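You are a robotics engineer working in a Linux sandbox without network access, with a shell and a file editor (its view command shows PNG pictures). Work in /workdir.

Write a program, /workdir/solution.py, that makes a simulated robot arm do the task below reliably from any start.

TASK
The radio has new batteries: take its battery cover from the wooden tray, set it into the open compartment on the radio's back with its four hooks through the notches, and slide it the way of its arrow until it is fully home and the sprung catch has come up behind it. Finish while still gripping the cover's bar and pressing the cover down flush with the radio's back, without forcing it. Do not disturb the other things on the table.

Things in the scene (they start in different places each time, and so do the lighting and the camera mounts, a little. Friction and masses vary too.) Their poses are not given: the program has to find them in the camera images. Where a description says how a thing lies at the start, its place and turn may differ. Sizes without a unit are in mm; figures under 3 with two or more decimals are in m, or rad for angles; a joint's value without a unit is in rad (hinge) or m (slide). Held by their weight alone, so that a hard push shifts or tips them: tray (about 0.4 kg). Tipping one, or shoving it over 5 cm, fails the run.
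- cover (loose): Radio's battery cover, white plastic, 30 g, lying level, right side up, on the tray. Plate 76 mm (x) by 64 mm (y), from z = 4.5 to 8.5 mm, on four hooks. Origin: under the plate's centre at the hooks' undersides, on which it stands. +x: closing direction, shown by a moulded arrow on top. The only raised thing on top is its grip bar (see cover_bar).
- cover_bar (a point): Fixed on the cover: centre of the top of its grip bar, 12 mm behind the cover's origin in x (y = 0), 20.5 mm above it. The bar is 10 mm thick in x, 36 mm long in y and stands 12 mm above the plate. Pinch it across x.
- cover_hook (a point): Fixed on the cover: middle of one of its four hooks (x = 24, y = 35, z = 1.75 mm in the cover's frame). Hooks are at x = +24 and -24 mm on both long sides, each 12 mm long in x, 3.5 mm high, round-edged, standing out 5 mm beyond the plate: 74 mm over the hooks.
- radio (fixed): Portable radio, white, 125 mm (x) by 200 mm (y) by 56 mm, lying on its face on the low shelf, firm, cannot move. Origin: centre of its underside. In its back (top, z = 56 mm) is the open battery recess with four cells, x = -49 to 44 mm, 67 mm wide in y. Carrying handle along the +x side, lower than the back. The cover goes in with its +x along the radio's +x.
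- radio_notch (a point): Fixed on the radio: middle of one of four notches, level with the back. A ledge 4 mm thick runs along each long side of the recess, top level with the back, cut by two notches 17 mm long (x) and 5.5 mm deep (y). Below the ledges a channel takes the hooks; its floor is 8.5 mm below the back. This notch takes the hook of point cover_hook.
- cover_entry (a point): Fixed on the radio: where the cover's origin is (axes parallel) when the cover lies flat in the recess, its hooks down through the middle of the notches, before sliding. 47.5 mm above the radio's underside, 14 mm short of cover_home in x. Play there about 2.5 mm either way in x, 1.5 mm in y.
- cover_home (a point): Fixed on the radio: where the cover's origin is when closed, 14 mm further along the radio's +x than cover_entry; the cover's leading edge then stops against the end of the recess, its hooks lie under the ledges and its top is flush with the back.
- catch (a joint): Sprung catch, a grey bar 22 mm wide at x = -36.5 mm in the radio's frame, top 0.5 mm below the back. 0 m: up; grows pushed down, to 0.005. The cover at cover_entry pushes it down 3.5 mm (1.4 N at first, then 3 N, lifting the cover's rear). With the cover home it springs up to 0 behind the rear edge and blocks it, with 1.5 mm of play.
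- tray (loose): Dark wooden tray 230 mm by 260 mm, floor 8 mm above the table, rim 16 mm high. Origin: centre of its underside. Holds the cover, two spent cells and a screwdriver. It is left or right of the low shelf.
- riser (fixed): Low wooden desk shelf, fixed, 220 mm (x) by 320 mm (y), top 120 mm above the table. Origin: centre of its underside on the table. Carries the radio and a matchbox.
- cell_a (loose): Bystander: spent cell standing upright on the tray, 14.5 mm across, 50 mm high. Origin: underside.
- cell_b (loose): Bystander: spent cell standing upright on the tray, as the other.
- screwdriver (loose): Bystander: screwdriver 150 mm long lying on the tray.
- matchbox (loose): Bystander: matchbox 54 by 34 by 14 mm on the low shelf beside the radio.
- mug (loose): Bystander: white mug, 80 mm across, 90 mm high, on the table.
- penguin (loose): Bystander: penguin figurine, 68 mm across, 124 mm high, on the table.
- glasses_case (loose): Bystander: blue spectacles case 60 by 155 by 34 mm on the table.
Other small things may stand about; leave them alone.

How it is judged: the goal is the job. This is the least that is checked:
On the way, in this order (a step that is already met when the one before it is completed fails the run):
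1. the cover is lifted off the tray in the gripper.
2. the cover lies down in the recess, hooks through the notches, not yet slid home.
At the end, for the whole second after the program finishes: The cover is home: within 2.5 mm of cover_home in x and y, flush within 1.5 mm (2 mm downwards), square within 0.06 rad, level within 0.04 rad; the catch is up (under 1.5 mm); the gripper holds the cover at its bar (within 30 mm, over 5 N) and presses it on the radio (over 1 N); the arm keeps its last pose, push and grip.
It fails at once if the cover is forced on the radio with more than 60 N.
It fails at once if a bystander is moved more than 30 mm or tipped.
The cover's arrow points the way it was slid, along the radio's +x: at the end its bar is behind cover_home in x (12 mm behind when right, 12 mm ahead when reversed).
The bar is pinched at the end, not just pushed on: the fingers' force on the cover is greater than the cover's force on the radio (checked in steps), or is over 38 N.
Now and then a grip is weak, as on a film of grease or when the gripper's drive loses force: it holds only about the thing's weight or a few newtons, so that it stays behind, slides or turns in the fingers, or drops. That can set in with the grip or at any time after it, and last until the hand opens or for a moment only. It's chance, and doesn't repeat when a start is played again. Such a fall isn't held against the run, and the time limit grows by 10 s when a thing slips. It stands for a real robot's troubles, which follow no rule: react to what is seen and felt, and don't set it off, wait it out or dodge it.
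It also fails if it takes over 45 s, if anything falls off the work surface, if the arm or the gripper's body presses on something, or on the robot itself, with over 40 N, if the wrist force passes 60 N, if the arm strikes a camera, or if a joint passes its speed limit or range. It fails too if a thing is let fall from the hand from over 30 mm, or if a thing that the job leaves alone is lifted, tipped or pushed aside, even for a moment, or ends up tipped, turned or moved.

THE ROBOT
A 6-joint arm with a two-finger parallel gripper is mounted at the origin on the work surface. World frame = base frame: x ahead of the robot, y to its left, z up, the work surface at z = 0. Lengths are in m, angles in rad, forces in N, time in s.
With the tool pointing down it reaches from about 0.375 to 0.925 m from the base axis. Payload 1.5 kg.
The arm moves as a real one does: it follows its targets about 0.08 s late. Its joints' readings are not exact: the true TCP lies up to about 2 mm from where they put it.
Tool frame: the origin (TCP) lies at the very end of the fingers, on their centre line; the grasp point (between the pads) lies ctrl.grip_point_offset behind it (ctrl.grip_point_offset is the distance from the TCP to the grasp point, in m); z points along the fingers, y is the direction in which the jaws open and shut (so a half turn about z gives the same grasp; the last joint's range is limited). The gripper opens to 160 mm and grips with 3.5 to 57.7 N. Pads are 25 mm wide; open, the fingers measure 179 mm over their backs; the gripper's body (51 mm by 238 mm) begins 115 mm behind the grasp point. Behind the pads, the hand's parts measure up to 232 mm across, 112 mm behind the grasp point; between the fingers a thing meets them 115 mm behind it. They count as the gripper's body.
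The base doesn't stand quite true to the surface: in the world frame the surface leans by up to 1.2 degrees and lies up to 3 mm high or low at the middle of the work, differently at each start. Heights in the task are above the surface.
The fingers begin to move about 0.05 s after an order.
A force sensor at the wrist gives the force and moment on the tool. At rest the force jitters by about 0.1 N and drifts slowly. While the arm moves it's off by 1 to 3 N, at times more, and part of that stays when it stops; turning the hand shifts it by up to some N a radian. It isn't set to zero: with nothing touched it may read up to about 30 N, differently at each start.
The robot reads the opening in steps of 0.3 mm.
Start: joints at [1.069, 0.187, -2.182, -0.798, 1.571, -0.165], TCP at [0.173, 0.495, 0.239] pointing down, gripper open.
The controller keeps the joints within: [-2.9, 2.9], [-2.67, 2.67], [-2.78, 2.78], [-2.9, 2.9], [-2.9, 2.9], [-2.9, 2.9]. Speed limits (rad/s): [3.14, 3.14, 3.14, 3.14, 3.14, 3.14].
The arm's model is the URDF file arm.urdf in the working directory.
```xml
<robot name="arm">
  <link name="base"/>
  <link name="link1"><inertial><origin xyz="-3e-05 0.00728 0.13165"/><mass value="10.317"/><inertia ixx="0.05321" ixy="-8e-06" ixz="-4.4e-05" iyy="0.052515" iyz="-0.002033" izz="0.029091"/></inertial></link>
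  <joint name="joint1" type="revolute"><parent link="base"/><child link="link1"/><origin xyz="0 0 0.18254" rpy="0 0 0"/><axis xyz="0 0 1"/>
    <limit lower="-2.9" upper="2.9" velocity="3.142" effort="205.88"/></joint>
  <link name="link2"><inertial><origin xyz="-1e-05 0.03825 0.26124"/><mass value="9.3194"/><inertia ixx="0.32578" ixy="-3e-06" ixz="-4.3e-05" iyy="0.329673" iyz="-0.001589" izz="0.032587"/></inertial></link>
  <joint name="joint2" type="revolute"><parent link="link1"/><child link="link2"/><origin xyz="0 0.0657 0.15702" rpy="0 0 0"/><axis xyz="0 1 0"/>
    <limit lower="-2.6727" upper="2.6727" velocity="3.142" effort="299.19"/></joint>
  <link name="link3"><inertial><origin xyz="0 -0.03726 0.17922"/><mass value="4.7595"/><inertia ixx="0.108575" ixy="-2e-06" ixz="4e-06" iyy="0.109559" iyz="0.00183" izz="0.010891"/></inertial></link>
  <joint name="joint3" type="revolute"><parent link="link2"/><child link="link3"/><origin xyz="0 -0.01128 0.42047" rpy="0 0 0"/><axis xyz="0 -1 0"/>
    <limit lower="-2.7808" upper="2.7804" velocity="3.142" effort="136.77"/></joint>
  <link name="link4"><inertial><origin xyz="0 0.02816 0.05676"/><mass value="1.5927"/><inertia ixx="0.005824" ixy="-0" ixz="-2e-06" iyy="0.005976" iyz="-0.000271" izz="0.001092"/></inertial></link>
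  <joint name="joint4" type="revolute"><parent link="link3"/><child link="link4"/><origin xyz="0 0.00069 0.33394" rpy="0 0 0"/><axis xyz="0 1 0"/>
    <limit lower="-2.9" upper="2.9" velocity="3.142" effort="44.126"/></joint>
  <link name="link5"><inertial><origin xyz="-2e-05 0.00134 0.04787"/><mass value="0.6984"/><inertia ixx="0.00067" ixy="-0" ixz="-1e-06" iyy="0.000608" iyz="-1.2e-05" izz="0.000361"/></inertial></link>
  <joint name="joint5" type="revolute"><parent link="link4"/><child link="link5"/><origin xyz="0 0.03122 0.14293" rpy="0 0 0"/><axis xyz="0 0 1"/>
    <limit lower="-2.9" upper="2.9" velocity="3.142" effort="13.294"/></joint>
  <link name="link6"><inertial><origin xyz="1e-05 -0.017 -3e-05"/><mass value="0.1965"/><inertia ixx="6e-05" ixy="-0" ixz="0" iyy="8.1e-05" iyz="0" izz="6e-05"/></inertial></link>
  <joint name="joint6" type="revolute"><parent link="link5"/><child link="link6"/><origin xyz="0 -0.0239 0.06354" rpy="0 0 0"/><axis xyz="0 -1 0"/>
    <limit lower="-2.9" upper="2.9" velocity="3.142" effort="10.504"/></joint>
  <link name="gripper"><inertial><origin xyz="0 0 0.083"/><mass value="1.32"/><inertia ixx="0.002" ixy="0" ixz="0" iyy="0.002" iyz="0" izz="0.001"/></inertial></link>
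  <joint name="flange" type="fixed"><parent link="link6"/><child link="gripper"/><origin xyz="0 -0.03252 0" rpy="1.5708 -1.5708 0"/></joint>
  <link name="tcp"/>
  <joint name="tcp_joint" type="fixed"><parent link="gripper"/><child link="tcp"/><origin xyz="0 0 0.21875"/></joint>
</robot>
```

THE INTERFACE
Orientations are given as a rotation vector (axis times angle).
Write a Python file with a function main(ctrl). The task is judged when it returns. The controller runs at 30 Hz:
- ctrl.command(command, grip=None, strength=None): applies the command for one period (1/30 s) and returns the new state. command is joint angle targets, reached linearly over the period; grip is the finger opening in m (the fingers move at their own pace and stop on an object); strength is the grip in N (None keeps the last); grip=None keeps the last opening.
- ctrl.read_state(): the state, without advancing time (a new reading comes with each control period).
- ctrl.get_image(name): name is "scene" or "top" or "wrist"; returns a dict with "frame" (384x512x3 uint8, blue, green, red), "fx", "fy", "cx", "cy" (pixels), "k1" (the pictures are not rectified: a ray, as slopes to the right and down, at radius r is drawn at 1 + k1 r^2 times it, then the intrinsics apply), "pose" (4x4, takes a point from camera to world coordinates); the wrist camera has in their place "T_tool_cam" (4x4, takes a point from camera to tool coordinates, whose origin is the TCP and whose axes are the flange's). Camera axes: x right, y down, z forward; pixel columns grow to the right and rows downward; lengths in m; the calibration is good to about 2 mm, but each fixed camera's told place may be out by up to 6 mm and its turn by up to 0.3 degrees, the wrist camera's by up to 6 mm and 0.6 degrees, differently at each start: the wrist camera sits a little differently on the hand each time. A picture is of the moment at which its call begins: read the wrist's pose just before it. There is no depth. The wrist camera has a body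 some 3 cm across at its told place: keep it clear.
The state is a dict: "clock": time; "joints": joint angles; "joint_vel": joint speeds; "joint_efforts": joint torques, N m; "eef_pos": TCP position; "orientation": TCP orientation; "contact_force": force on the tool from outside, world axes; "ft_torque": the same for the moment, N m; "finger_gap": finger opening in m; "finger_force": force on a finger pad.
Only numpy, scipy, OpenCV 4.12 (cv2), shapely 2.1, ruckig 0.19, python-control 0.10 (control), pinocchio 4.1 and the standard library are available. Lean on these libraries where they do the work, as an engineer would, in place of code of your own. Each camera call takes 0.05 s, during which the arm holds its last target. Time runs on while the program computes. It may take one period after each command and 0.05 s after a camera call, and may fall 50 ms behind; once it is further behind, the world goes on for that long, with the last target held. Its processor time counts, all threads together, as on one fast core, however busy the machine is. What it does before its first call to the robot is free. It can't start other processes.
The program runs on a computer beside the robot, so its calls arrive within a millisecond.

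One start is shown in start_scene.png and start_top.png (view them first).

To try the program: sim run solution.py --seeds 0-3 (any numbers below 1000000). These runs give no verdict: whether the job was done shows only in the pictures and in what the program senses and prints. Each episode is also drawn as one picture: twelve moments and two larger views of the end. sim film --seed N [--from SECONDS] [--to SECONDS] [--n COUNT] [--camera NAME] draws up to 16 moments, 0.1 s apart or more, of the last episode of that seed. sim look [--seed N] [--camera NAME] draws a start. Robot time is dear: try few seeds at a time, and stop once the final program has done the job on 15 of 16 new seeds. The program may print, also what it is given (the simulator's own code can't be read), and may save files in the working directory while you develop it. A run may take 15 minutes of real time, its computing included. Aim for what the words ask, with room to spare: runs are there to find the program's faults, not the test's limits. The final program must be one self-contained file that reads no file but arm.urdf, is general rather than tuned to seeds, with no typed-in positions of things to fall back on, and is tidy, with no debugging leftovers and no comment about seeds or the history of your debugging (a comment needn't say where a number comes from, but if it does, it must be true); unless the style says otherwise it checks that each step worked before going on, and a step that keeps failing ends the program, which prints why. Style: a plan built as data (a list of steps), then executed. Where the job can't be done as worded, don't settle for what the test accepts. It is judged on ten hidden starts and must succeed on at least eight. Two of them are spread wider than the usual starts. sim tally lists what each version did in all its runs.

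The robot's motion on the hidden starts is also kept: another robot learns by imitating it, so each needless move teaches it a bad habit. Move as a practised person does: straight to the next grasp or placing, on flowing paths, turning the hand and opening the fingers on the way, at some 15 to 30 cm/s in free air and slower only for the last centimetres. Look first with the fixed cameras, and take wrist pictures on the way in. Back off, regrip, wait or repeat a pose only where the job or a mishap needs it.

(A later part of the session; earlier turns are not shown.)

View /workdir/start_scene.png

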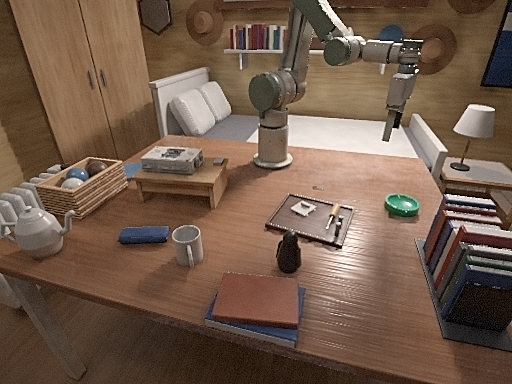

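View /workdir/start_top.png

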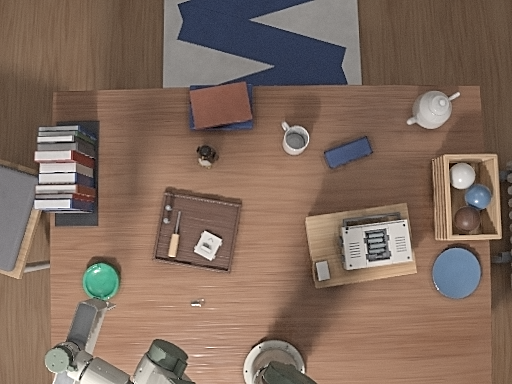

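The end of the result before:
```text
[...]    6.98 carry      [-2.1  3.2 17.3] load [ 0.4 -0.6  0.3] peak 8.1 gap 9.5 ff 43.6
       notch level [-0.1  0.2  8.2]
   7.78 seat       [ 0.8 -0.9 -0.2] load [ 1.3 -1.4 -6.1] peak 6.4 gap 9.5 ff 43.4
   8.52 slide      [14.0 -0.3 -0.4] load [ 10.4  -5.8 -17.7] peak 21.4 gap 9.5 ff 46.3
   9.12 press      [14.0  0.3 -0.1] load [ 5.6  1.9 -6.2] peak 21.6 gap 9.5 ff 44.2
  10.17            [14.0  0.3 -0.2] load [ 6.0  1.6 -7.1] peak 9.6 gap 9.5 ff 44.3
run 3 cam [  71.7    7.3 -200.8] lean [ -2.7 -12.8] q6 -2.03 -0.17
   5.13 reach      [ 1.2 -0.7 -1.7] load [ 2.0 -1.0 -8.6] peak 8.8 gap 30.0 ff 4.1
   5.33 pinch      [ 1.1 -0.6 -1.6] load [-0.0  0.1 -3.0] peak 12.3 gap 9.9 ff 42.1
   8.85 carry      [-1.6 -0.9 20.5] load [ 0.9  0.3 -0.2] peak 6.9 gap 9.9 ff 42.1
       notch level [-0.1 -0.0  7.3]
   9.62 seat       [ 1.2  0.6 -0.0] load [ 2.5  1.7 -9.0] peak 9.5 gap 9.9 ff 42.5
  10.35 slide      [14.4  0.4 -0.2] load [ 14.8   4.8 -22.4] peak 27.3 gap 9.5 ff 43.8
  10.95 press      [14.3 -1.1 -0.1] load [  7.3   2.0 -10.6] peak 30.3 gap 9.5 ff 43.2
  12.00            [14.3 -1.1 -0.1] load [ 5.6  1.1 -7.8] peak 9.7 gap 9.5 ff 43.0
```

```bash
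cd /workdir; python3 dev/show.py 3 8.6 | awk '$1<11.3'| grep -v "sd\|PIC" | cut -c1-135; python3 dev/show.py 2 2.7 | awk '$1<3.6 || $1=="PIC"'| cut -c1-175;python3 dev/show.py 1 7.7 2| awk '$1<9'| grep -v "sd\|PIC"| cut -c1-135
```

View /tmp/a.png

```text
8.60 carry  v0.13 [ 2.0 -3.5 40.9] [ 2.1 -2.2  2.5] aim [ 0.0  0.0  0.0] load [-0.8 -0.3  0.2] M [ 4.2 18.1 -4.1] gap 9.9 ff 42.1
8.63 carry  v0.14 [ 0.5 -2.6 36.8] [ 0.7 -0.3  2.0] aim [ 0.0  0.0  0.0] load [-0.1  0.4  1.1] M [-0.6 24.6 -5.6] gap 9.9 ff 42.1
8.67 carry  v0.12 [-0.7 -1.5 32.9] [ 0.5  1.5  2.0] aim [ 0.0  0.0  0.0] load [ 0.5 -1.6  1.1] M [13.7 29.7 -5.4] gap 9.9 ff 42.1
8.70 carry  v0.10 [-1.3 -1.4 29.7] [-0.5  2.0  1.4] aim [ 0.0  0.0  0.0] load [ 0.2  0.2  0.9] M [-0.6 26.0 -5.6] gap 9.9 ff 42.1
8.78 carry  v0.08 [-1.8 -1.0 22.9] [-1.5  1.1 -0.1] aim [ 0.0  0.0  0.0] load [-0.2 -0.3  1.2] M [ 6.6 20.6 -6.0] gap 9.9 ff 42.1
8.82 carry  v0.06 [-2.1 -1.6 21.1] [-3.1  2.2 -0.6] aim [ 0.0  0.0  0.0] load [ 0.3  1.9  1.9] M [-13.2  27.7  -6.4] gap 9.9 ff 42.1
8.85 carry  v0.03 [-1.6 -0.9 20.5] [-1.4  0.3 -0.1] aim [ 0.0  0.0  0.0] load [ 0.9  0.3 -0.2] M [-0.7 28.4 -5.2] gap 9.9 ff 42.1
8.88 seat   v0.04 [-0.6 -0.2 20.0] [ 0.2 -1.9 -0.0] aim [  0.0   0.1  17.4] load [-0.4 -1.2 -0.6] M [11.4 19.7 -5.1] gap 9.9 ff 42.1
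8.92 seat   v0.03 [-0.0 -0.5 19.2] [-0.5 -2.4 -0.7] aim [  0.0   0.0  16.2] load [-1.0  1.0  0.3] M [-4.5 13.1 -6.3] gap 9.9 ff 42.1
8.95 seat   v0.03 [-0.1 -0.4 18.3] [-0.6 -1.7 -0.5] aim [  0.0   0.0  15.1] load [ 0.3  0.6  0.8] M [-6.2 22.4 -6.6] gap 9.9 ff 42.1
8.98 seat   v0.03 [-0.2  0.3 17.7] [ 0.9 -1.8  0.0] aim [  0.0   0.0  13.9] load [ 0.7 -0.7 -0.4] M [ 6.6 27.6 -5.1] gap 9.9 ff 42.1
9.02 seat   v0.03 [  0.4   0.4  17.0] [ 1.4 -2.9 -0.2] aim [  0.0   0.0  12.7] load [ 0.1  0.0 -0.7] M [ 1.6 20.6 -5.6] gap 9.9 ff 42.1
9.05 seat   v0.04 [  0.7   0.3  15.8] [ 1.2 -3.3 -0.4] aim [  0.0   0.0  11.6] load [-0.8  0.6 -0.4] M [-3.1 16.5 -5.1] gap 9.9 ff 42.1
9.08 seat   v0.04 [  0.4   0.3  14.4] [ 1.1 -2.5 -0.1] aim [  0.0   0.0  10.4] load [-0.1 -0.2  0.3] M [ 0.2 21.7 -5.4] gap 9.9 ff 42.1
9.12 seat   v0.05 [  0.1   0.3  12.8] [ 0.8 -1.6  0.0] aim [ 0.0  0.0  9.2] load [ 0.3 -0.2  0.0] M [ 1.5 24.9 -5.2] gap 9.9 ff 42.1
9.15 seat   v0.05 [  0.1   0.0  11.3] [ 0.1 -1.0 -0.1] aim [ 0.0  0.0  8.1] load [-0.4  0.6  0.5] M [-1.6 21.9 -5.6] gap 9.9 ff 42.1
9.18 seat   v0.04 [-0.0 -0.1  9.9] [-0.1 -0.6 -0.2] aim [ 0.0  0.0  6.9] load [-0.4  0.2  0.6] M [-1.6 20.8 -5.9] gap 9.9 ff 42.1
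9.22 seat   v0.04 [-0.1 -0.0  8.6] [-0.1 -0.3 -0.0] aim [ 0.0  0.0  5.7] load [-0.1 -0.0  0.8] M [ 0.5 22.4 -5.2] gap 9.9 ff 42.1
9.25 seat   v0.04 [-0.1 -0.0  7.3] [-0.1 -0.2 -0.0] aim [ 0.0  0.0  4.6] load [-0.1 -0.2  0.4] M [ 0.8 22.3 -4.7] gap 9.9 ff 42.1
9.28 seat   v0.04 [ 0.0 -0.0  6.1] [-0.1 -0.2 -0.1] aim [ 0.0  0.0  3.6] load [-0.3  0.3  0.3] M [-0.9 20.1 -5.1] gap 9.9 ff 42.1
9.32 seat   v0.04 [ 0.0 -0.0  4.9] [-0.2 -0.1 -0.1] aim [ 0.0  0.0  2.7] load [-0.0  0.1  0.2] M [ 0.5 20.9 -5.1] gap 9.9 ff 42.1
9.35 seat   v0.03 [-0.0 -0.1  3.8] [-0.3  0.2 -0.1] aim [ 0.0  0.0  1.9] load [-0.2 -0.2  0.0] M [ 0.2 21.4 -5.8] gap 9.9 ff 42.1
9.38 seat   v0.03 [-0.0 -0.0  2.8] [-0.2  0.2 -0.1] aim [ 0.0  0.0  1.2] load [ 0.6  0.3 -1.3] M [-5.3 34.0 -5.1] gap 9.9 ff 42.2
9.42 seat   v0.02 [ 0.1  0.0  2.1] [-0.1 -0.1 -0.0] aim [ 0.0  0.0  0.6] load [ 0.6  0.4 -1.7] M [-8.3 35.3 -6.1] gap 9.9 ff 42.2
9.45 seat   v0.02 [ 0.2  0.1  1.5] [ 0.1 -0.5 -0.0] aim [ 0.0  0.0  0.1] load [ 0.5  0.4 -2.0] M [-9.8 37.5 -4.3] gap 9.9 ff 42.2
9.48 seat   v0.02 [ 0.3  0.1  0.9] [ 0.2 -0.7 -0.0] aim [ 0.0  0.0 -0.4] load [ 0.6  0.4 -2.0] M [-8.3 37.6 -5.0] gap 9.9 ff 42.2
9.52 seat   v0.01 [ 0.4  0.1  0.5] [ 0.3 -0.9 -0.0] aim [ 0.0  0.0 -0.9] load [ 0.7  0.7 -2.4] M [-12.1  41.6  -5.3] gap 9.9 ff 42.2
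9.55 seat   v0.01 [ 0.4  0.1  0.0] [ 0.4 -1.0  0.0] aim [ 0.0  0.0 -1.3] load [ 1.1  1.0 -3.5] M [-18.0  50.7  -5.5] gap 9.9 ff 42.4
9.58 seat   v0.01 [ 0.8  0.3  0.0] [ 1.0 -2.3  0.0] aim [ 0.0  0.0 -1.8] load [ 1.5  1.4 -5.9] M [-26.5  64.4  -3.7] gap 9.9 ff 42.5
9.62 seat   v0.01 [ 1.2  0.6 -0.0] [ 1.5 -3.5  0.2] aim [ 0.0 -0.1 -1.3] load [ 2.5  1.7 -9.0] M [-40.8  85.8  -2.8] gap 9.9 ff 42.5
9.65 slide  v0.01 [ 1.5  0.7 -0.0] [ 2.1 -4.3  0.0] aim [ 0.8 -0.2 -1.2] load [  2.4   1.8 -10.8] M [-43.1  95.8  -4.5] gap 9.9 ff 42.5
9.68 slide  v0.00 [ 1.6  0.7  0.0] [ 2.1 -4.4  0.2] aim [ 1.7 -0.3 -1.1] load [ 1.1  0.9 -8.1] M [-25.4  59.5  -5.3] gap 9.9 ff 42.3
9.72 slide  v0.00 [ 1.6  0.8  0.0] [ 2.3 -4.2  0.7] aim [ 2.5 -0.4 -1.1] load [ 2.1  1.1 -8.5] M [-30.1  78.9  -6.5] gap 9.9 ff 42.4
9.75 slide  v0.01 [ 1.8  0.8  0.0] [ 3.0 -3.5  1.1] aim [ 3.3 -0.5 -1.1] load [ 2.8  0.9 -8.0] M [-23.3  90.2  -5.4] gap 9.9 ff 42.3
9.78 slide  v0.02 [ 2.4  0.9  0.0] [ 3.4 -3.1  1.1] aim [ 4.2 -0.6 -1.1] load [ 2.6  0.3 -7.1] M [-10.6  84.6  -6.6] gap 9.9 ff 42.3
9.82 slide  v0.02 [ 3.1  0.9  0.0] [ 3.7 -2.8  1.1] aim [ 5.0 -0.7 -1.1] load [ 2.3  0.1 -6.3] M [-3.6 79.9 -7.2] gap 9.9 ff 42.3
9.85 slide  v0.02 [ 4.0  0.8  0.0] [ 3.7 -2.8  1.1] aim [ 5.8 -0.8 -1.1] load [ 2.1 -0.2 -6.1] M [-1.6 77.6 -8.1] gap 9.9 ff 42.3
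9.88 slide  v0.03 [ 4.8  0.8  0.0] [ 3.7 -2.7  1.1] aim [ 6.7 -0.8 -1.1] load [ 2.1 -0.2 -6.0] M [-1.5 79.0 -6.7] gap 9.9 ff 42.3
9.92 slide  v0.03 [ 5.7  0.7  0.0] [ 3.7 -2.8  1.1] aim [ 7.5 -0.9 -1.1] load [ 2.2  0.1 -6.3] M [-2.1 80.0 -7.2] gap 9.9 ff 42.3
9.95 slide  v0.03 [ 6.6  0.6  0.0] [ 3.7 -2.9  1.1] aim [ 8.3 -1.0 -1.1] load [ 2.2 -0.0 -6.5] M [-3.0 81.0 -6.4] gap 9.9 ff 42.3
9.98 slide  v0.03 [ 7.4  0.5  0.0] [ 3.8 -2.9  1.1] aim [ 9.2 -1.0 -1.1] load [ 2.4 -0.0 -6.9] M [-3.2 82.8 -7.3] gap 9.9 ff 42.3
10.02 slide  v0.03 [ 8.3  0.5  0.0] [ 3.8 -3.0  1.1] aim [10.0 -1.1 -1.1] load [ 2.5 -0.2 -7.2] M [-2.4 83.5 -7.6] gap 9.9 ff 42.3
10.05 slide  v0.03 [ 9.2  0.4  0.0] [ 3.6 -3.2  1.1] aim [10.8 -1.1 -1.1] load [ 1.2 -0.4 -6.2] M [ 3.9 57.7 -7.9] gap 9.9 ff 42.3
10.08 slide  v0.03 [ 10.2   0.2   0.0] [ 3.3 -3.5  0.9] aim [11.7 -1.2 -1.2] load [ 0.4 -0.4 -5.1] M [ 6.0 36.4 -5.8] gap 9.9 ff 42.4
10.12 slide  v0.03 [11.3 -0.0  0.1] [ 2.7 -4.0  0.8] aim [12.5 -1.2 -1.2] load [-1.0  0.0 -3.6] M [ 3.5  6.6 -7.3] gap 9.9 ff 42.4
10.15 slide  v0.03 [12.1 -0.1  0.0] [ 2.8 -3.7  0.7] aim [13.3 -1.2 -1.3] load [ 0.6  0.3 -5.7] M [-8.1 40.8 -5.7] gap 9.9 ff 42.5
10.18 slide  v0.02 [12.8 -0.0 -0.0] [ 2.9 -3.4  0.9] aim [13.9 -1.2 -1.3] load [ 2.9  1.3 -8.7] M [-29.8  93.9  -5.3] gap 9.9 ff 42.5
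10.22 slide  v0.02 [13.5  0.1 -0.1] [ 3.4 -3.2  0.9] aim [14.5 -1.2 -1.3] load [ 2.9  0.6 -9.2] M [-18.5  94.2  -6.4] gap 9.9 ff 42.5
10.25 slide  v0.02 [14.2  0.2 -0.1] [ 3.6 -3.3  0.8] aim [14.9 -1.2 -1.2] load [ 2.5  0.7 -8.9] M [-13.2  91.4  -6.5] gap 9.9 ff 42.4
10.28 slide  v0.01 [14.4  0.3 -0.1] [ 4.4 -2.3 -0.2] aim [15.4 -1.3 -1.2] load [  9.1   2.6 -16.1] M [-69.7 243.5 -18.6] gap 9.5 ff 42.
10.32 slide  v0.00 [14.4  0.4 -0.2] [ 4.3 -1.7 -0.1] aim [15.8 -1.4 -1.0] load [ 13.0   4.4 -20.5] M [-120.6  335.9  -22.9] gap 9.5 ff 
10.35 slide  v0.00 [14.4  0.4 -0.2] [ 4.6 -1.0 -0.1] aim [16.2 -1.5 -0.7] load [ 14.8   4.8 -22.4] M [-126.7  370.6  -23.9] gap 9.5 ff 
10.38 press  v0.00 [14.4  0.4 -0.2] [ 4.8 -0.2  0.1] aim [15.9 -1.6 -0.3] load [ 16.8   5.3 -24.7] M [-143.2  416.5  -25.0] gap 9.5 ff 
10.42 press  v0.00 [14.4  0.4 -0.2] [ 5.0  0.6  0.2] aim [15.6 -1.8  0.1] load [ 16.1   4.7 -23.5] M [-125.9  400.3  -25.4] gap 9.5 ff 
10.45 press  v0.00 [14.3  0.4 -0.2] [ 5.3  1.3  0.2] aim [15.3 -1.9  0.5] load [ 10.3   1.4 -15.0] M [-43.0 260.0 -22.1] gap 9.5 ff 43.
10.48 press  v0.00 [14.3  0.3 -0.1] [ 5.3  1.8  0.5] aim [15.1 -2.0  0.7] load [ 4.7 -1.6 -6.6] M [ 29.3 128.0 -16.5] gap 9.5 ff 42.2
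10.52 press  v0.01 [14.2 -0.1 -0.0] [ 4.1  2.0  1.5] aim [15.0 -2.0  0.7] load [ 2.1 -2.2 -2.4] M [38.2 67.7 -6.1] gap 9.5 ff 42.3
10.55 press  v0.02 [14.2 -1.0  0.0] [ 1.9  1.7  1.3] aim [15.1 -1.9  0.6] load [ 1.1 -0.3 -0.9] M [12.5 41.0 -7.0] gap 9.5 ff 42.5
10.58 press  v0.01 [14.2 -1.2  0.0] [ 1.4  1.7  1.1] aim [15.1 -1.8  0.4] load [ 1.2 -0.1 -1.0] M [ 9.8 48.9 -6.1] gap 9.5 ff 42.5
10.62 press  v0.00 [14.2 -1.2 -0.0] [ 1.3  1.8  1.0] aim [15.2 -1.7  0.3] load [ 1.9 -0.2 -2.1] M [ 5.1 62.9 -7.6] gap 9.5 ff 42.6
10.65 press  v0.00 [14.2 -1.2  0.0] [ 1.4  1.8  1.0] aim [15.2 -1.6  0.2] load [ 1.6 -0.4 -1.4] M [14.8 57.6 -7.4] gap 9.5 ff 42.6
10.68 press  v0.00 [14.2 -1.2 -0.0] [ 1.2  1.7  1.1] aim [15.2 -1.5  0.0] load [ 2.5 -0.2 -2.8] M [ 5.2 75.3 -7.5] gap 9.5 ff 42.7
10.72 press  v0.00 [14.2 -1.2 -0.1] [ 1.2  1.7  0.9] aim [15.2 -1.3 -0.1] load [ 3.7  0.2 -5.3] M [ -7.8 106.7  -9.5] gap 9.5 ff 42.8
10.75 press  v0.00 [14.3 -1.1 -0.1] [ 1.2  1.6  0.5] aim [15.2 -1.2 -0.1] load [ 5.2  0.9 -7.8] M [-21.8 141.7 -11.6] gap 9.5 ff 43.0
10.78 press  v0.00 [14.3 -1.1 -0.1] [ 1.3  1.5  0.1] aim [15.2 -1.1 -0.1] load [  6.8   1.7 -10.2] M [-41.6 180.6 -14.2] gap 9.5 ff 43.
10.82 press  v0.00 [14.3 -1.1 -0.1] [ 1.3  1.5 -0.2] aim [15.1 -1.1  0.0] load [  7.7   2.3 -11.4] M [-52.9 205.2 -14.2] gap 9.5 ff 43.
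10.85 press  v0.00 [14.3 -1.1 -0.1] [ 1.3  1.5 -0.4] aim [15.0 -1.0  0.1] load [  7.4   2.2 -10.8] M [-49.6 196.4 -14.4] gap 9.5 ff 43.
10.88 press  v0.00 [14.3 -1.1 -0.1] [ 1.3  1.5 -0.6] aim [14.9 -1.0  0.2] load [  7.7   2.2 -11.0] M [-49.9 201.2 -15.6] gap 9.5 ff 43.
10.92 press  v0.00 [14.3 -1.1 -0.1] [ 1.3  1.5 -0.7] aim [14.7 -0.9  0.3] load [  7.5   2.1 -10.9] M [-47.9 196.0 -14.1] gap 9.5 ff 43.
10.95 press  v0.00 [14.3 -1.1 -0.1] [ 1.4  1.5 -0.9] aim [14.6 -0.8  0.4] load [  7.3   2.0 -10.6] M [-45.5 191.6 -13.3] gap 9.5 ff 43.
11.03        v0.00 [14.3 -1.1 -0.1] [ 1.4  1.6 -1.2] aim [14.6 -0.8  0.4] load [ 5.6  1.2 -7.7] M [-24.1 153.1 -12.5] gap 9.5 ff 43.0
11.07        v0.00 [14.3 -1.1 -0.1] [ 1.4  1.6 -1.3] aim [14.6 -0.8  0.4] load [ 5.7  1.2 -7.8] M [-23.8 154.2 -12.0] gap 9.5 ff 43.0
11.10        v0.00 [14.3 -1.1 -0.1] [ 1.4  1.6 -1.3] aim [14.6 -0.8  0.4] load [ 5.6  1.0 -7.7] M [-23.9 153.4 -11.8] gap 9.5 ff 43.0
11.13        v0.00 [14.3 -1.1 -0.1] [ 1.4  1.6 -1.3] aim [14.6 -0.8  0.4] load [ 5.6  1.2 -7.7] M [-23.2 153.4 -11.6] gap 9.5 ff 43.0
11.17        v0.00 [14.3 -1.1 -0.1] [ 1.4  1.6 -1.3] aim [14.6 -0.8  0.4] load [ 5.7  1.1 -7.8] M [-23.7 153.7 -11.4] gap 9.5 ff 43.0
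11.20        v0.00 [14.3 -1.1 -0.1] [ 1.4  1.6 -1.3] aim [14.6 -0.8  0.4] load [ 5.6  1.0 -7.8] M [-22.2 153.1 -12.0] gap 9.5 ff 43.0
11.23        v0.00 [14.3 -1.1 -0.1] [ 1.4  1.6 -1.3] aim [14.6 -0.8  0.4] load [ 5.7  1.1 -7.7] M [-22.7 153.4 -11.7] gap 9.5 ff 43.0
11.27        v0.00 [14.3 -1.1 -0.1] [ 1.4  1.6 -1.3] aim [14.6 -0.8  0.4] load [ 5.6  1.2 -7.8] M [-23.1 152.4 -11.7] gap 9.5 ff 43.0
PIC 1.87 ('cam', array([ 0.1, -0.0,  0.0, -0.2, -0.6, -0.0])) ('cov', array([-0.4,  8.2, -2.2, -3.0, -1.8, -9.2])) ('rad', array([-0.6,  7.2, -0.4, -3.1, -1.7,  0.0])) 
PIC 2.18 ('cam', array([ 0.1, -0.5, -0.0, -2.2, -0.4, -0.6])) ('cov', array([ 0.2, -0.4, -0.8, -0.3, -0.6,  0.9])) ('rad', array([ 0.1, -0.3, -0.6, -0.4, -0.6,  0.0])) 
2.70 reach  v0.04 [-10.2  -0.1  15.1] [-0.0 -0.0  0.0] aim [ 0.0  0.0  0.0] load [-0.2 -0.0  0.7] M [ 1.2 -6.4 -1.7] gap 30.0 ff 0.0
2.73 reach  v0.03 [-10.4  -0.1  14.0] [-0.0 -0.0  0.0] aim [ 0.0  0.0  0.0] load [-0.1 -0.2  0.1] M [ 1.5 -4.4 -2.8] gap 30.0 ff 0.0
2.77 reach  v0.03 [-10.7  -0.0  13.2] [-0.0 -0.0  0.0] aim [ 0.0  0.0  0.0] load [ 0.2  0.1  0.2] M [ 2.4 -3.1 -2.6] gap 30.0 ff 0.0
2.80 reach  v0.02 [-10.8  -0.0  12.7] [-0.0 -0.0  0.0] aim [ 0.0  0.0  0.0] load [-0.0  0.3 -0.3] M [ 1.3 -4.1 -2.6] gap 30.0 ff 0.0
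2.83 reach  v0.01 [-10.9   0.1  12.4] [-0.0  0.0  0.0] aim [ 0.0  0.0  0.0] load [ 0.1  0.3 -0.5] M [-0.5 -3.1 -3.3] gap 30.0 ff 0.0
2.87 reach  v0.01 [-10.9   0.4  12.4] [-0.0  0.0  0.0] aim [ 0.0  0.0  0.0] load [-0.1  0.1 -0.9] M [ 0.1 -3.6 -1.9] gap 30.0 ff 0.0
2.90 reach  v0.01 [-10.9   0.7  12.3] [-0.0  0.0  0.0] aim [ 0.0  0.0  0.0] load [ 0.1 -0.1 -1.1] M [ 4.1 -5.4 -2.8] gap 30.0 ff 0.0
2.93 reach  v0.01 [-11.0   0.8  11.8] [-0.0  0.0  0.0] aim [ 0.0  0.0  0.0] load [ 0.1  0.0 -1.0] M [ 1.4 -5.4 -2.6] gap 30.0 ff 0.0
2.97 reach  v0.02 [-11.1   0.7  11.2] [-0.0  0.0  0.0] aim [ 0.0  0.0  0.0] load [-0.1  0.1 -0.6] M [ 0.5 -4.6 -3.0] gap 30.0 ff 0.0
3.00 reach  v0.02 [-11.3   0.6  10.5] [-0.0  0.0  0.0] aim [ 0.0  0.0  0.0] load [ 0.2  0.2 -0.7] M [ 1.7 -4.4 -2.4] gap 30.0 ff 0.0
3.03 reach  v0.02 [-11.4   0.5   9.8] [-0.0  0.0  0.0] aim [ 0.0  0.0  0.0] load [ 0.1  0.2 -0.6] M [ 1.5 -3.7 -3.3] gap 30.0 ff 0.0
3.07 reach  v0.02 [-11.5   0.4   9.0] [-0.0  0.0  0.0] aim [ 0.0  0.0  0.0] load [ 0.2  0.3 -0.9] M [ 1.0 -3.6 -2.1] gap 30.0 ff 0.0
3.10 reach  v0.02 [-11.6   0.4   8.3] [-0.0  0.0  0.0] aim [ 0.0  0.0  0.0] load [ 0.3  0.4 -0.7] M [ 1.7 -4.0 -2.6] gap 30.0 ff 0.0
3.13 reach  v0.02 [-11.7   0.3   7.6] [-0.0  0.0  0.0] aim [ 0.0  0.0  0.0] load [ 0.2  0.2 -0.7] M [ 1.3 -4.2 -2.5] gap 30.0 ff 0.0
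3.17 reach  v0.02 [-11.7   0.3   7.0] [-0.0  0.0  0.0] aim [ 0.0  0.0  0.0] load [ 0.6  0.6 -2.1] M [-1.4 -3.8 -2.4] gap 30.0 ff 1.5
3.20 reach  v0.01 [-11.4   0.5   6.8] [-0.0  0.0  0.0] aim [ 0.0  0.0  0.0] load [ 1.5  2.3 -8.3] M [-45.7  13.7  -6.5] gap 30.0 ff 3.9
3.23 reach  v0.02 [-11.1   0.9   6.7] [-0.0  0.0  0.0] aim [ 0.0  0.0  0.0] load [  1.6   3.4 -11.7] M [-67.1  17.5  -7.3] gap 30.0 ff 5.4
3.27 pinch  v0.01 [-10.9   1.2   6.6] [-0.0  0.0  0.0] aim [ 0.0  0.0  0.0] load [  1.9   3.5 -15.9] M [-70.2  17.6  -7.5] gap 30.0 ff 7.9
3.30 pinch  v0.01 [-10.7   1.2   6.8] [-0.0  0.0  0.0] aim [ 0.0  0.0  0.0] load [-1.3  0.5 -4.6] M [ -0.6 -37.2  -2.9] gap 29.3 ff 1.8
3.33 pinch  v0.01 [-10.9   1.3   6.9] [-0.0  0.0  0.0] aim [ 0.0  0.0  0.0] load [-0.6 -0.3 -2.9] M [ 10.1 -18.8  -2.9] gap 25.6 ff 1.0
3.37 pinch  v0.01 [-11.0   0.9   6.9] [-0.0  0.0  0.0] aim [ 0.0  0.0  0.0] load [-0.7  0.8 -2.9] M [ -1.4 -28.7  -3.3] gap 20.5 ff 1.2
3.40 pinch  v0.03 [-11.9   1.1   6.9] [-0.0  0.0  0.0] aim [ 0.0  0.0  0.0] load [ 2.4  0.3 -4.2] M [ 2.6 28.5 -2.5] gap 14.3 ff 3.6
3.43 pinch  v0.01 [-11.8   1.1   6.9] [-0.0  0.0  0.0] aim [ 0.0  0.0  0.0] load [ 0.7  0.6 -4.3] M [-4.1  3.8 -6.0] gap 9.5 ff 44.3
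3.47 carry  v0.00 [  24.5  559.7 -159.7] [  -0.0   -0.8 -648.2] aim [ 0.0  0.0  0.0] load [ 0.7 -0.3 -4.5] M [ 6.2  0.8 -3.9] gap 9.5 ff 44.4
3.50 carry  v0.00 [  24.5  559.7 -159.7] [   0.1   -0.6 -648.3] aim [ 0.0  0.0  0.0] load [ 0.7 -0.3 -4.6] M [10.5  3.0 -4.1] gap 9.5 ff 44.4
3.53 carry  v0.00 [  24.5  559.7 -159.7] [  -0.3   -0.8 -648.1] aim [ 0.0  0.0  0.0] load [ 0.0 -0.4 -3.9] M [  8.3 -14.9  -4.1] gap 9.5 ff 44.4
3.57 carry  v0.00 [  24.4  559.7 -159.7] [  -0.6   -0.5 -647.9] aim [ 0.0  0.0  0.0] load [-0.3 -0.7 -2.8] M [ 14.7 -23.6  -1.9] gap 9.5 ff 44.4
PIC 3.80 ('cam', array([-0.4,  0.2, -0.1,  0.2,  1.9,  1.4])) ('cov', array([ 0.6,  0.0,  0.3,  0.1,  0.8, -0.8])) ('rad', array([ 0.0,  0.1, -0.3,  0.3, -0.9,  0.0])) 
PIC 6.52 ('cam', array([ 0.0,  0.0, -0.1,  0.0, -0.0,  0.0])) ('cov', array([ 0.0,  0.0, -0.1,  0.0,  9.1, -0.0])) ('rad', array([ 2.2, -1.2, -7.5, 13.0,  1.9, -8.0])) 
PIC 6.83 ('cam', array([-0.2,  0.0, -0.1,  0.1,  1.2, -0.0])) ('cov', array([ 0.1,  0.0,  0.1, -0.0, -0.5, -0.0])) ('rad', array([ 0.3, -0.1,  1.7, -5.1, -5.1, -0.0])) 
PIC 9.12 ('cam', array([ 0.0,  0.0,  0.0,  0.0, -0.0,  0.0])) ('cov', array([ 0.0,  0.0,  0.0, -0.0,  0.0, -0.0])) ('rad', array([ 0.0,  0.0,  0.0,  0.0,  0.0, -0.0])) 
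PIC 10.17 ('cam', array([ 0.0,  0.0,  0.0,  0.0, -0.0,  0.0])) ('cov', array([ 0.0,  0.0,  0.0, -0.0,  0.0, -0.0])) ('rad', array([ 0.0,  0.0,  0.0,  0.0,  0.0, -0.0])) 
7.73 carry  v0.11 [ 2.0 -4.3 42.0] [ 1.3 -6.8  4.5] aim [ 0.0  0.0  0.0] load [-1.8  0.3 -1.7] M [ -5.5  18.3 -11.1] gap 9.5 ff 42.1
7.80 carry  v0.13 [ 0.8 -0.8 34.8] [ 1.4 -3.9  3.5] aim [ 0.0  0.0  0.0] load [ 0.1 -1.0  0.5] M [  5.0  39.8 -11.5] gap 9.5 ff 42.1
7.87 carry  v0.11 [-0.1 -0.8 27.4] [-0.9  0.3  1.3] aim [ 0.0  0.0  0.0] load [-0.4 -0.1  0.5] M [ -5.9  35.0 -12.2] gap 9.5 ff 42.1
7.95 carry  v0.08 [-0.4 -1.1 20.5] [-0.9 -0.2 -0.5] aim [ 0.0  0.0  0.0] load [-0.1 -0.7  0.9] M [ -3.3  28.6 -11.9] gap 9.5 ff 42.1
8.02 carry  v0.02 [-0.7 -1.0 18.3] [-1.0  0.5 -0.5] aim [ 0.0  0.0  0.0] load [ 0.8  0.5  0.4] M [ -9.0  39.0 -11.8] gap 9.5 ff 42.1
8.08 seat   v0.01 [ 0.3 -0.6 17.8] [ 0.1 -1.4 -0.8] aim [ 0.0 -0.0 16.2] load [-0.5  0.1 -0.2] M [ -3.8  28.7 -11.7] gap 9.5 ff 42.1
8.15 seat   v0.02 [ 0.2 -0.5 16.7] [-0.2 -0.6 -0.7] aim [ 0.0 -0.0 13.9] load [ 0.3  0.5  0.1] M [ -8.5  36.8 -11.1] gap 9.5 ff 42.1
8.22 seat   v0.02 [  1.2   0.1  15.8] [ 1.3 -3.0 -0.6] aim [ 0.0 -0.0 11.5] load [-0.1 -0.4 -0.6] M [ -4.7  31.7 -11.7] gap 9.5 ff 42.1
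8.28 seat   v0.04 [ 1.3 -0.1 13.3] [ 1.0 -2.9 -0.8] aim [ 0.0 -0.0 10.3] load [-0.2 -0.1 -0.3] M [ -7.4  30.4 -11.3] gap 9.5 ff 42.1
8.35 seat   v0.05 [-0.1 -0.5 10.0] [-0.5  1.0 -0.7] aim [ 0.0 -0.0  9.1] load [ 0.5 -0.3  1.4] M [ -5.6  35.3 -10.8] gap 9.5 ff 42.1
8.42 seat   v0.01 [-0.1 -0.5  8.9] [-0.5  0.8 -0.6] aim [ 0.0 -0.0  6.7] load [ 0.8  0.4  0.7] M [ -8.7  36.5 -10.5] gap 9.5 ff 42.1
8.48 seat   v0.02 [ 1.0  0.2  8.2] [ 1.1 -2.6 -0.4] aim [ 0.0 -0.0  4.5] load [ 0.3 -0.2 -0.5] M [ -5.5  30.0 -11.5] gap 9.5 ff 42.1
8.55 seat   v0.05 [ 0.6  0.0  5.5] [ 0.5 -1.5 -0.3] aim [ 0.0 -0.0  2.6] load [ 0.4  0.2  0.6] M [ -6.8  32.2 -12.1] gap 9.5 ff 42.1
8.62 seat   v0.04 [-0.0 -0.2  2.6] [-0.2  0.4 -0.3] aim [ 0.0 -0.0  1.1] load [ 0.1  0.3 -0.3] M [ -6.8  30.3 -12.3] gap 9.9 ff 42.2
8.68 seat   v0.02 [ 0.2 -0.1  1.3] [-0.0 -0.3 -0.2] aim [ 0.0 -0.0  0.0] load [ 0.6  0.6 -1.5] M [-17.7  49.5 -10.6] gap 9.9 ff 42.2
8.75 seat   v0.01 [ 0.5  0.1  0.6] [ 0.3 -1.2 -0.2] aim [ 0.0 -0.0 -0.9] load [ 0.6  0.5 -1.7] M [-16.7  46.4 -11.4] gap 9.9 ff 42.2
8.82 seat   v0.01 [ 0.6  0.1 -0.1] [ 0.5 -1.7 -0.1] aim [ 0.0 -0.0 -1.9] load [ 0.7  0.7 -2.4] M [-21.0  53.8 -10.2] gap 9.9 ff 42.3
8.88 seat   v0.01 [ 1.2  0.4 -0.2] [ 1.2 -3.5 -0.1] aim [ 0.0 -0.0 -1.5] load [ 1.4  0.9 -5.9] M [-30.8  72.7 -10.8] gap 9.9 ff 42.4
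8.95 slide  v0.00 [ 1.4  0.5 -0.2] [ 1.5 -4.0 -0.0] aim [ 1.7 -0.2 -1.5] load [ 1.0  0.8 -6.0] M [-25.7  63.3 -10.1] gap 9.9 ff 42.4
```

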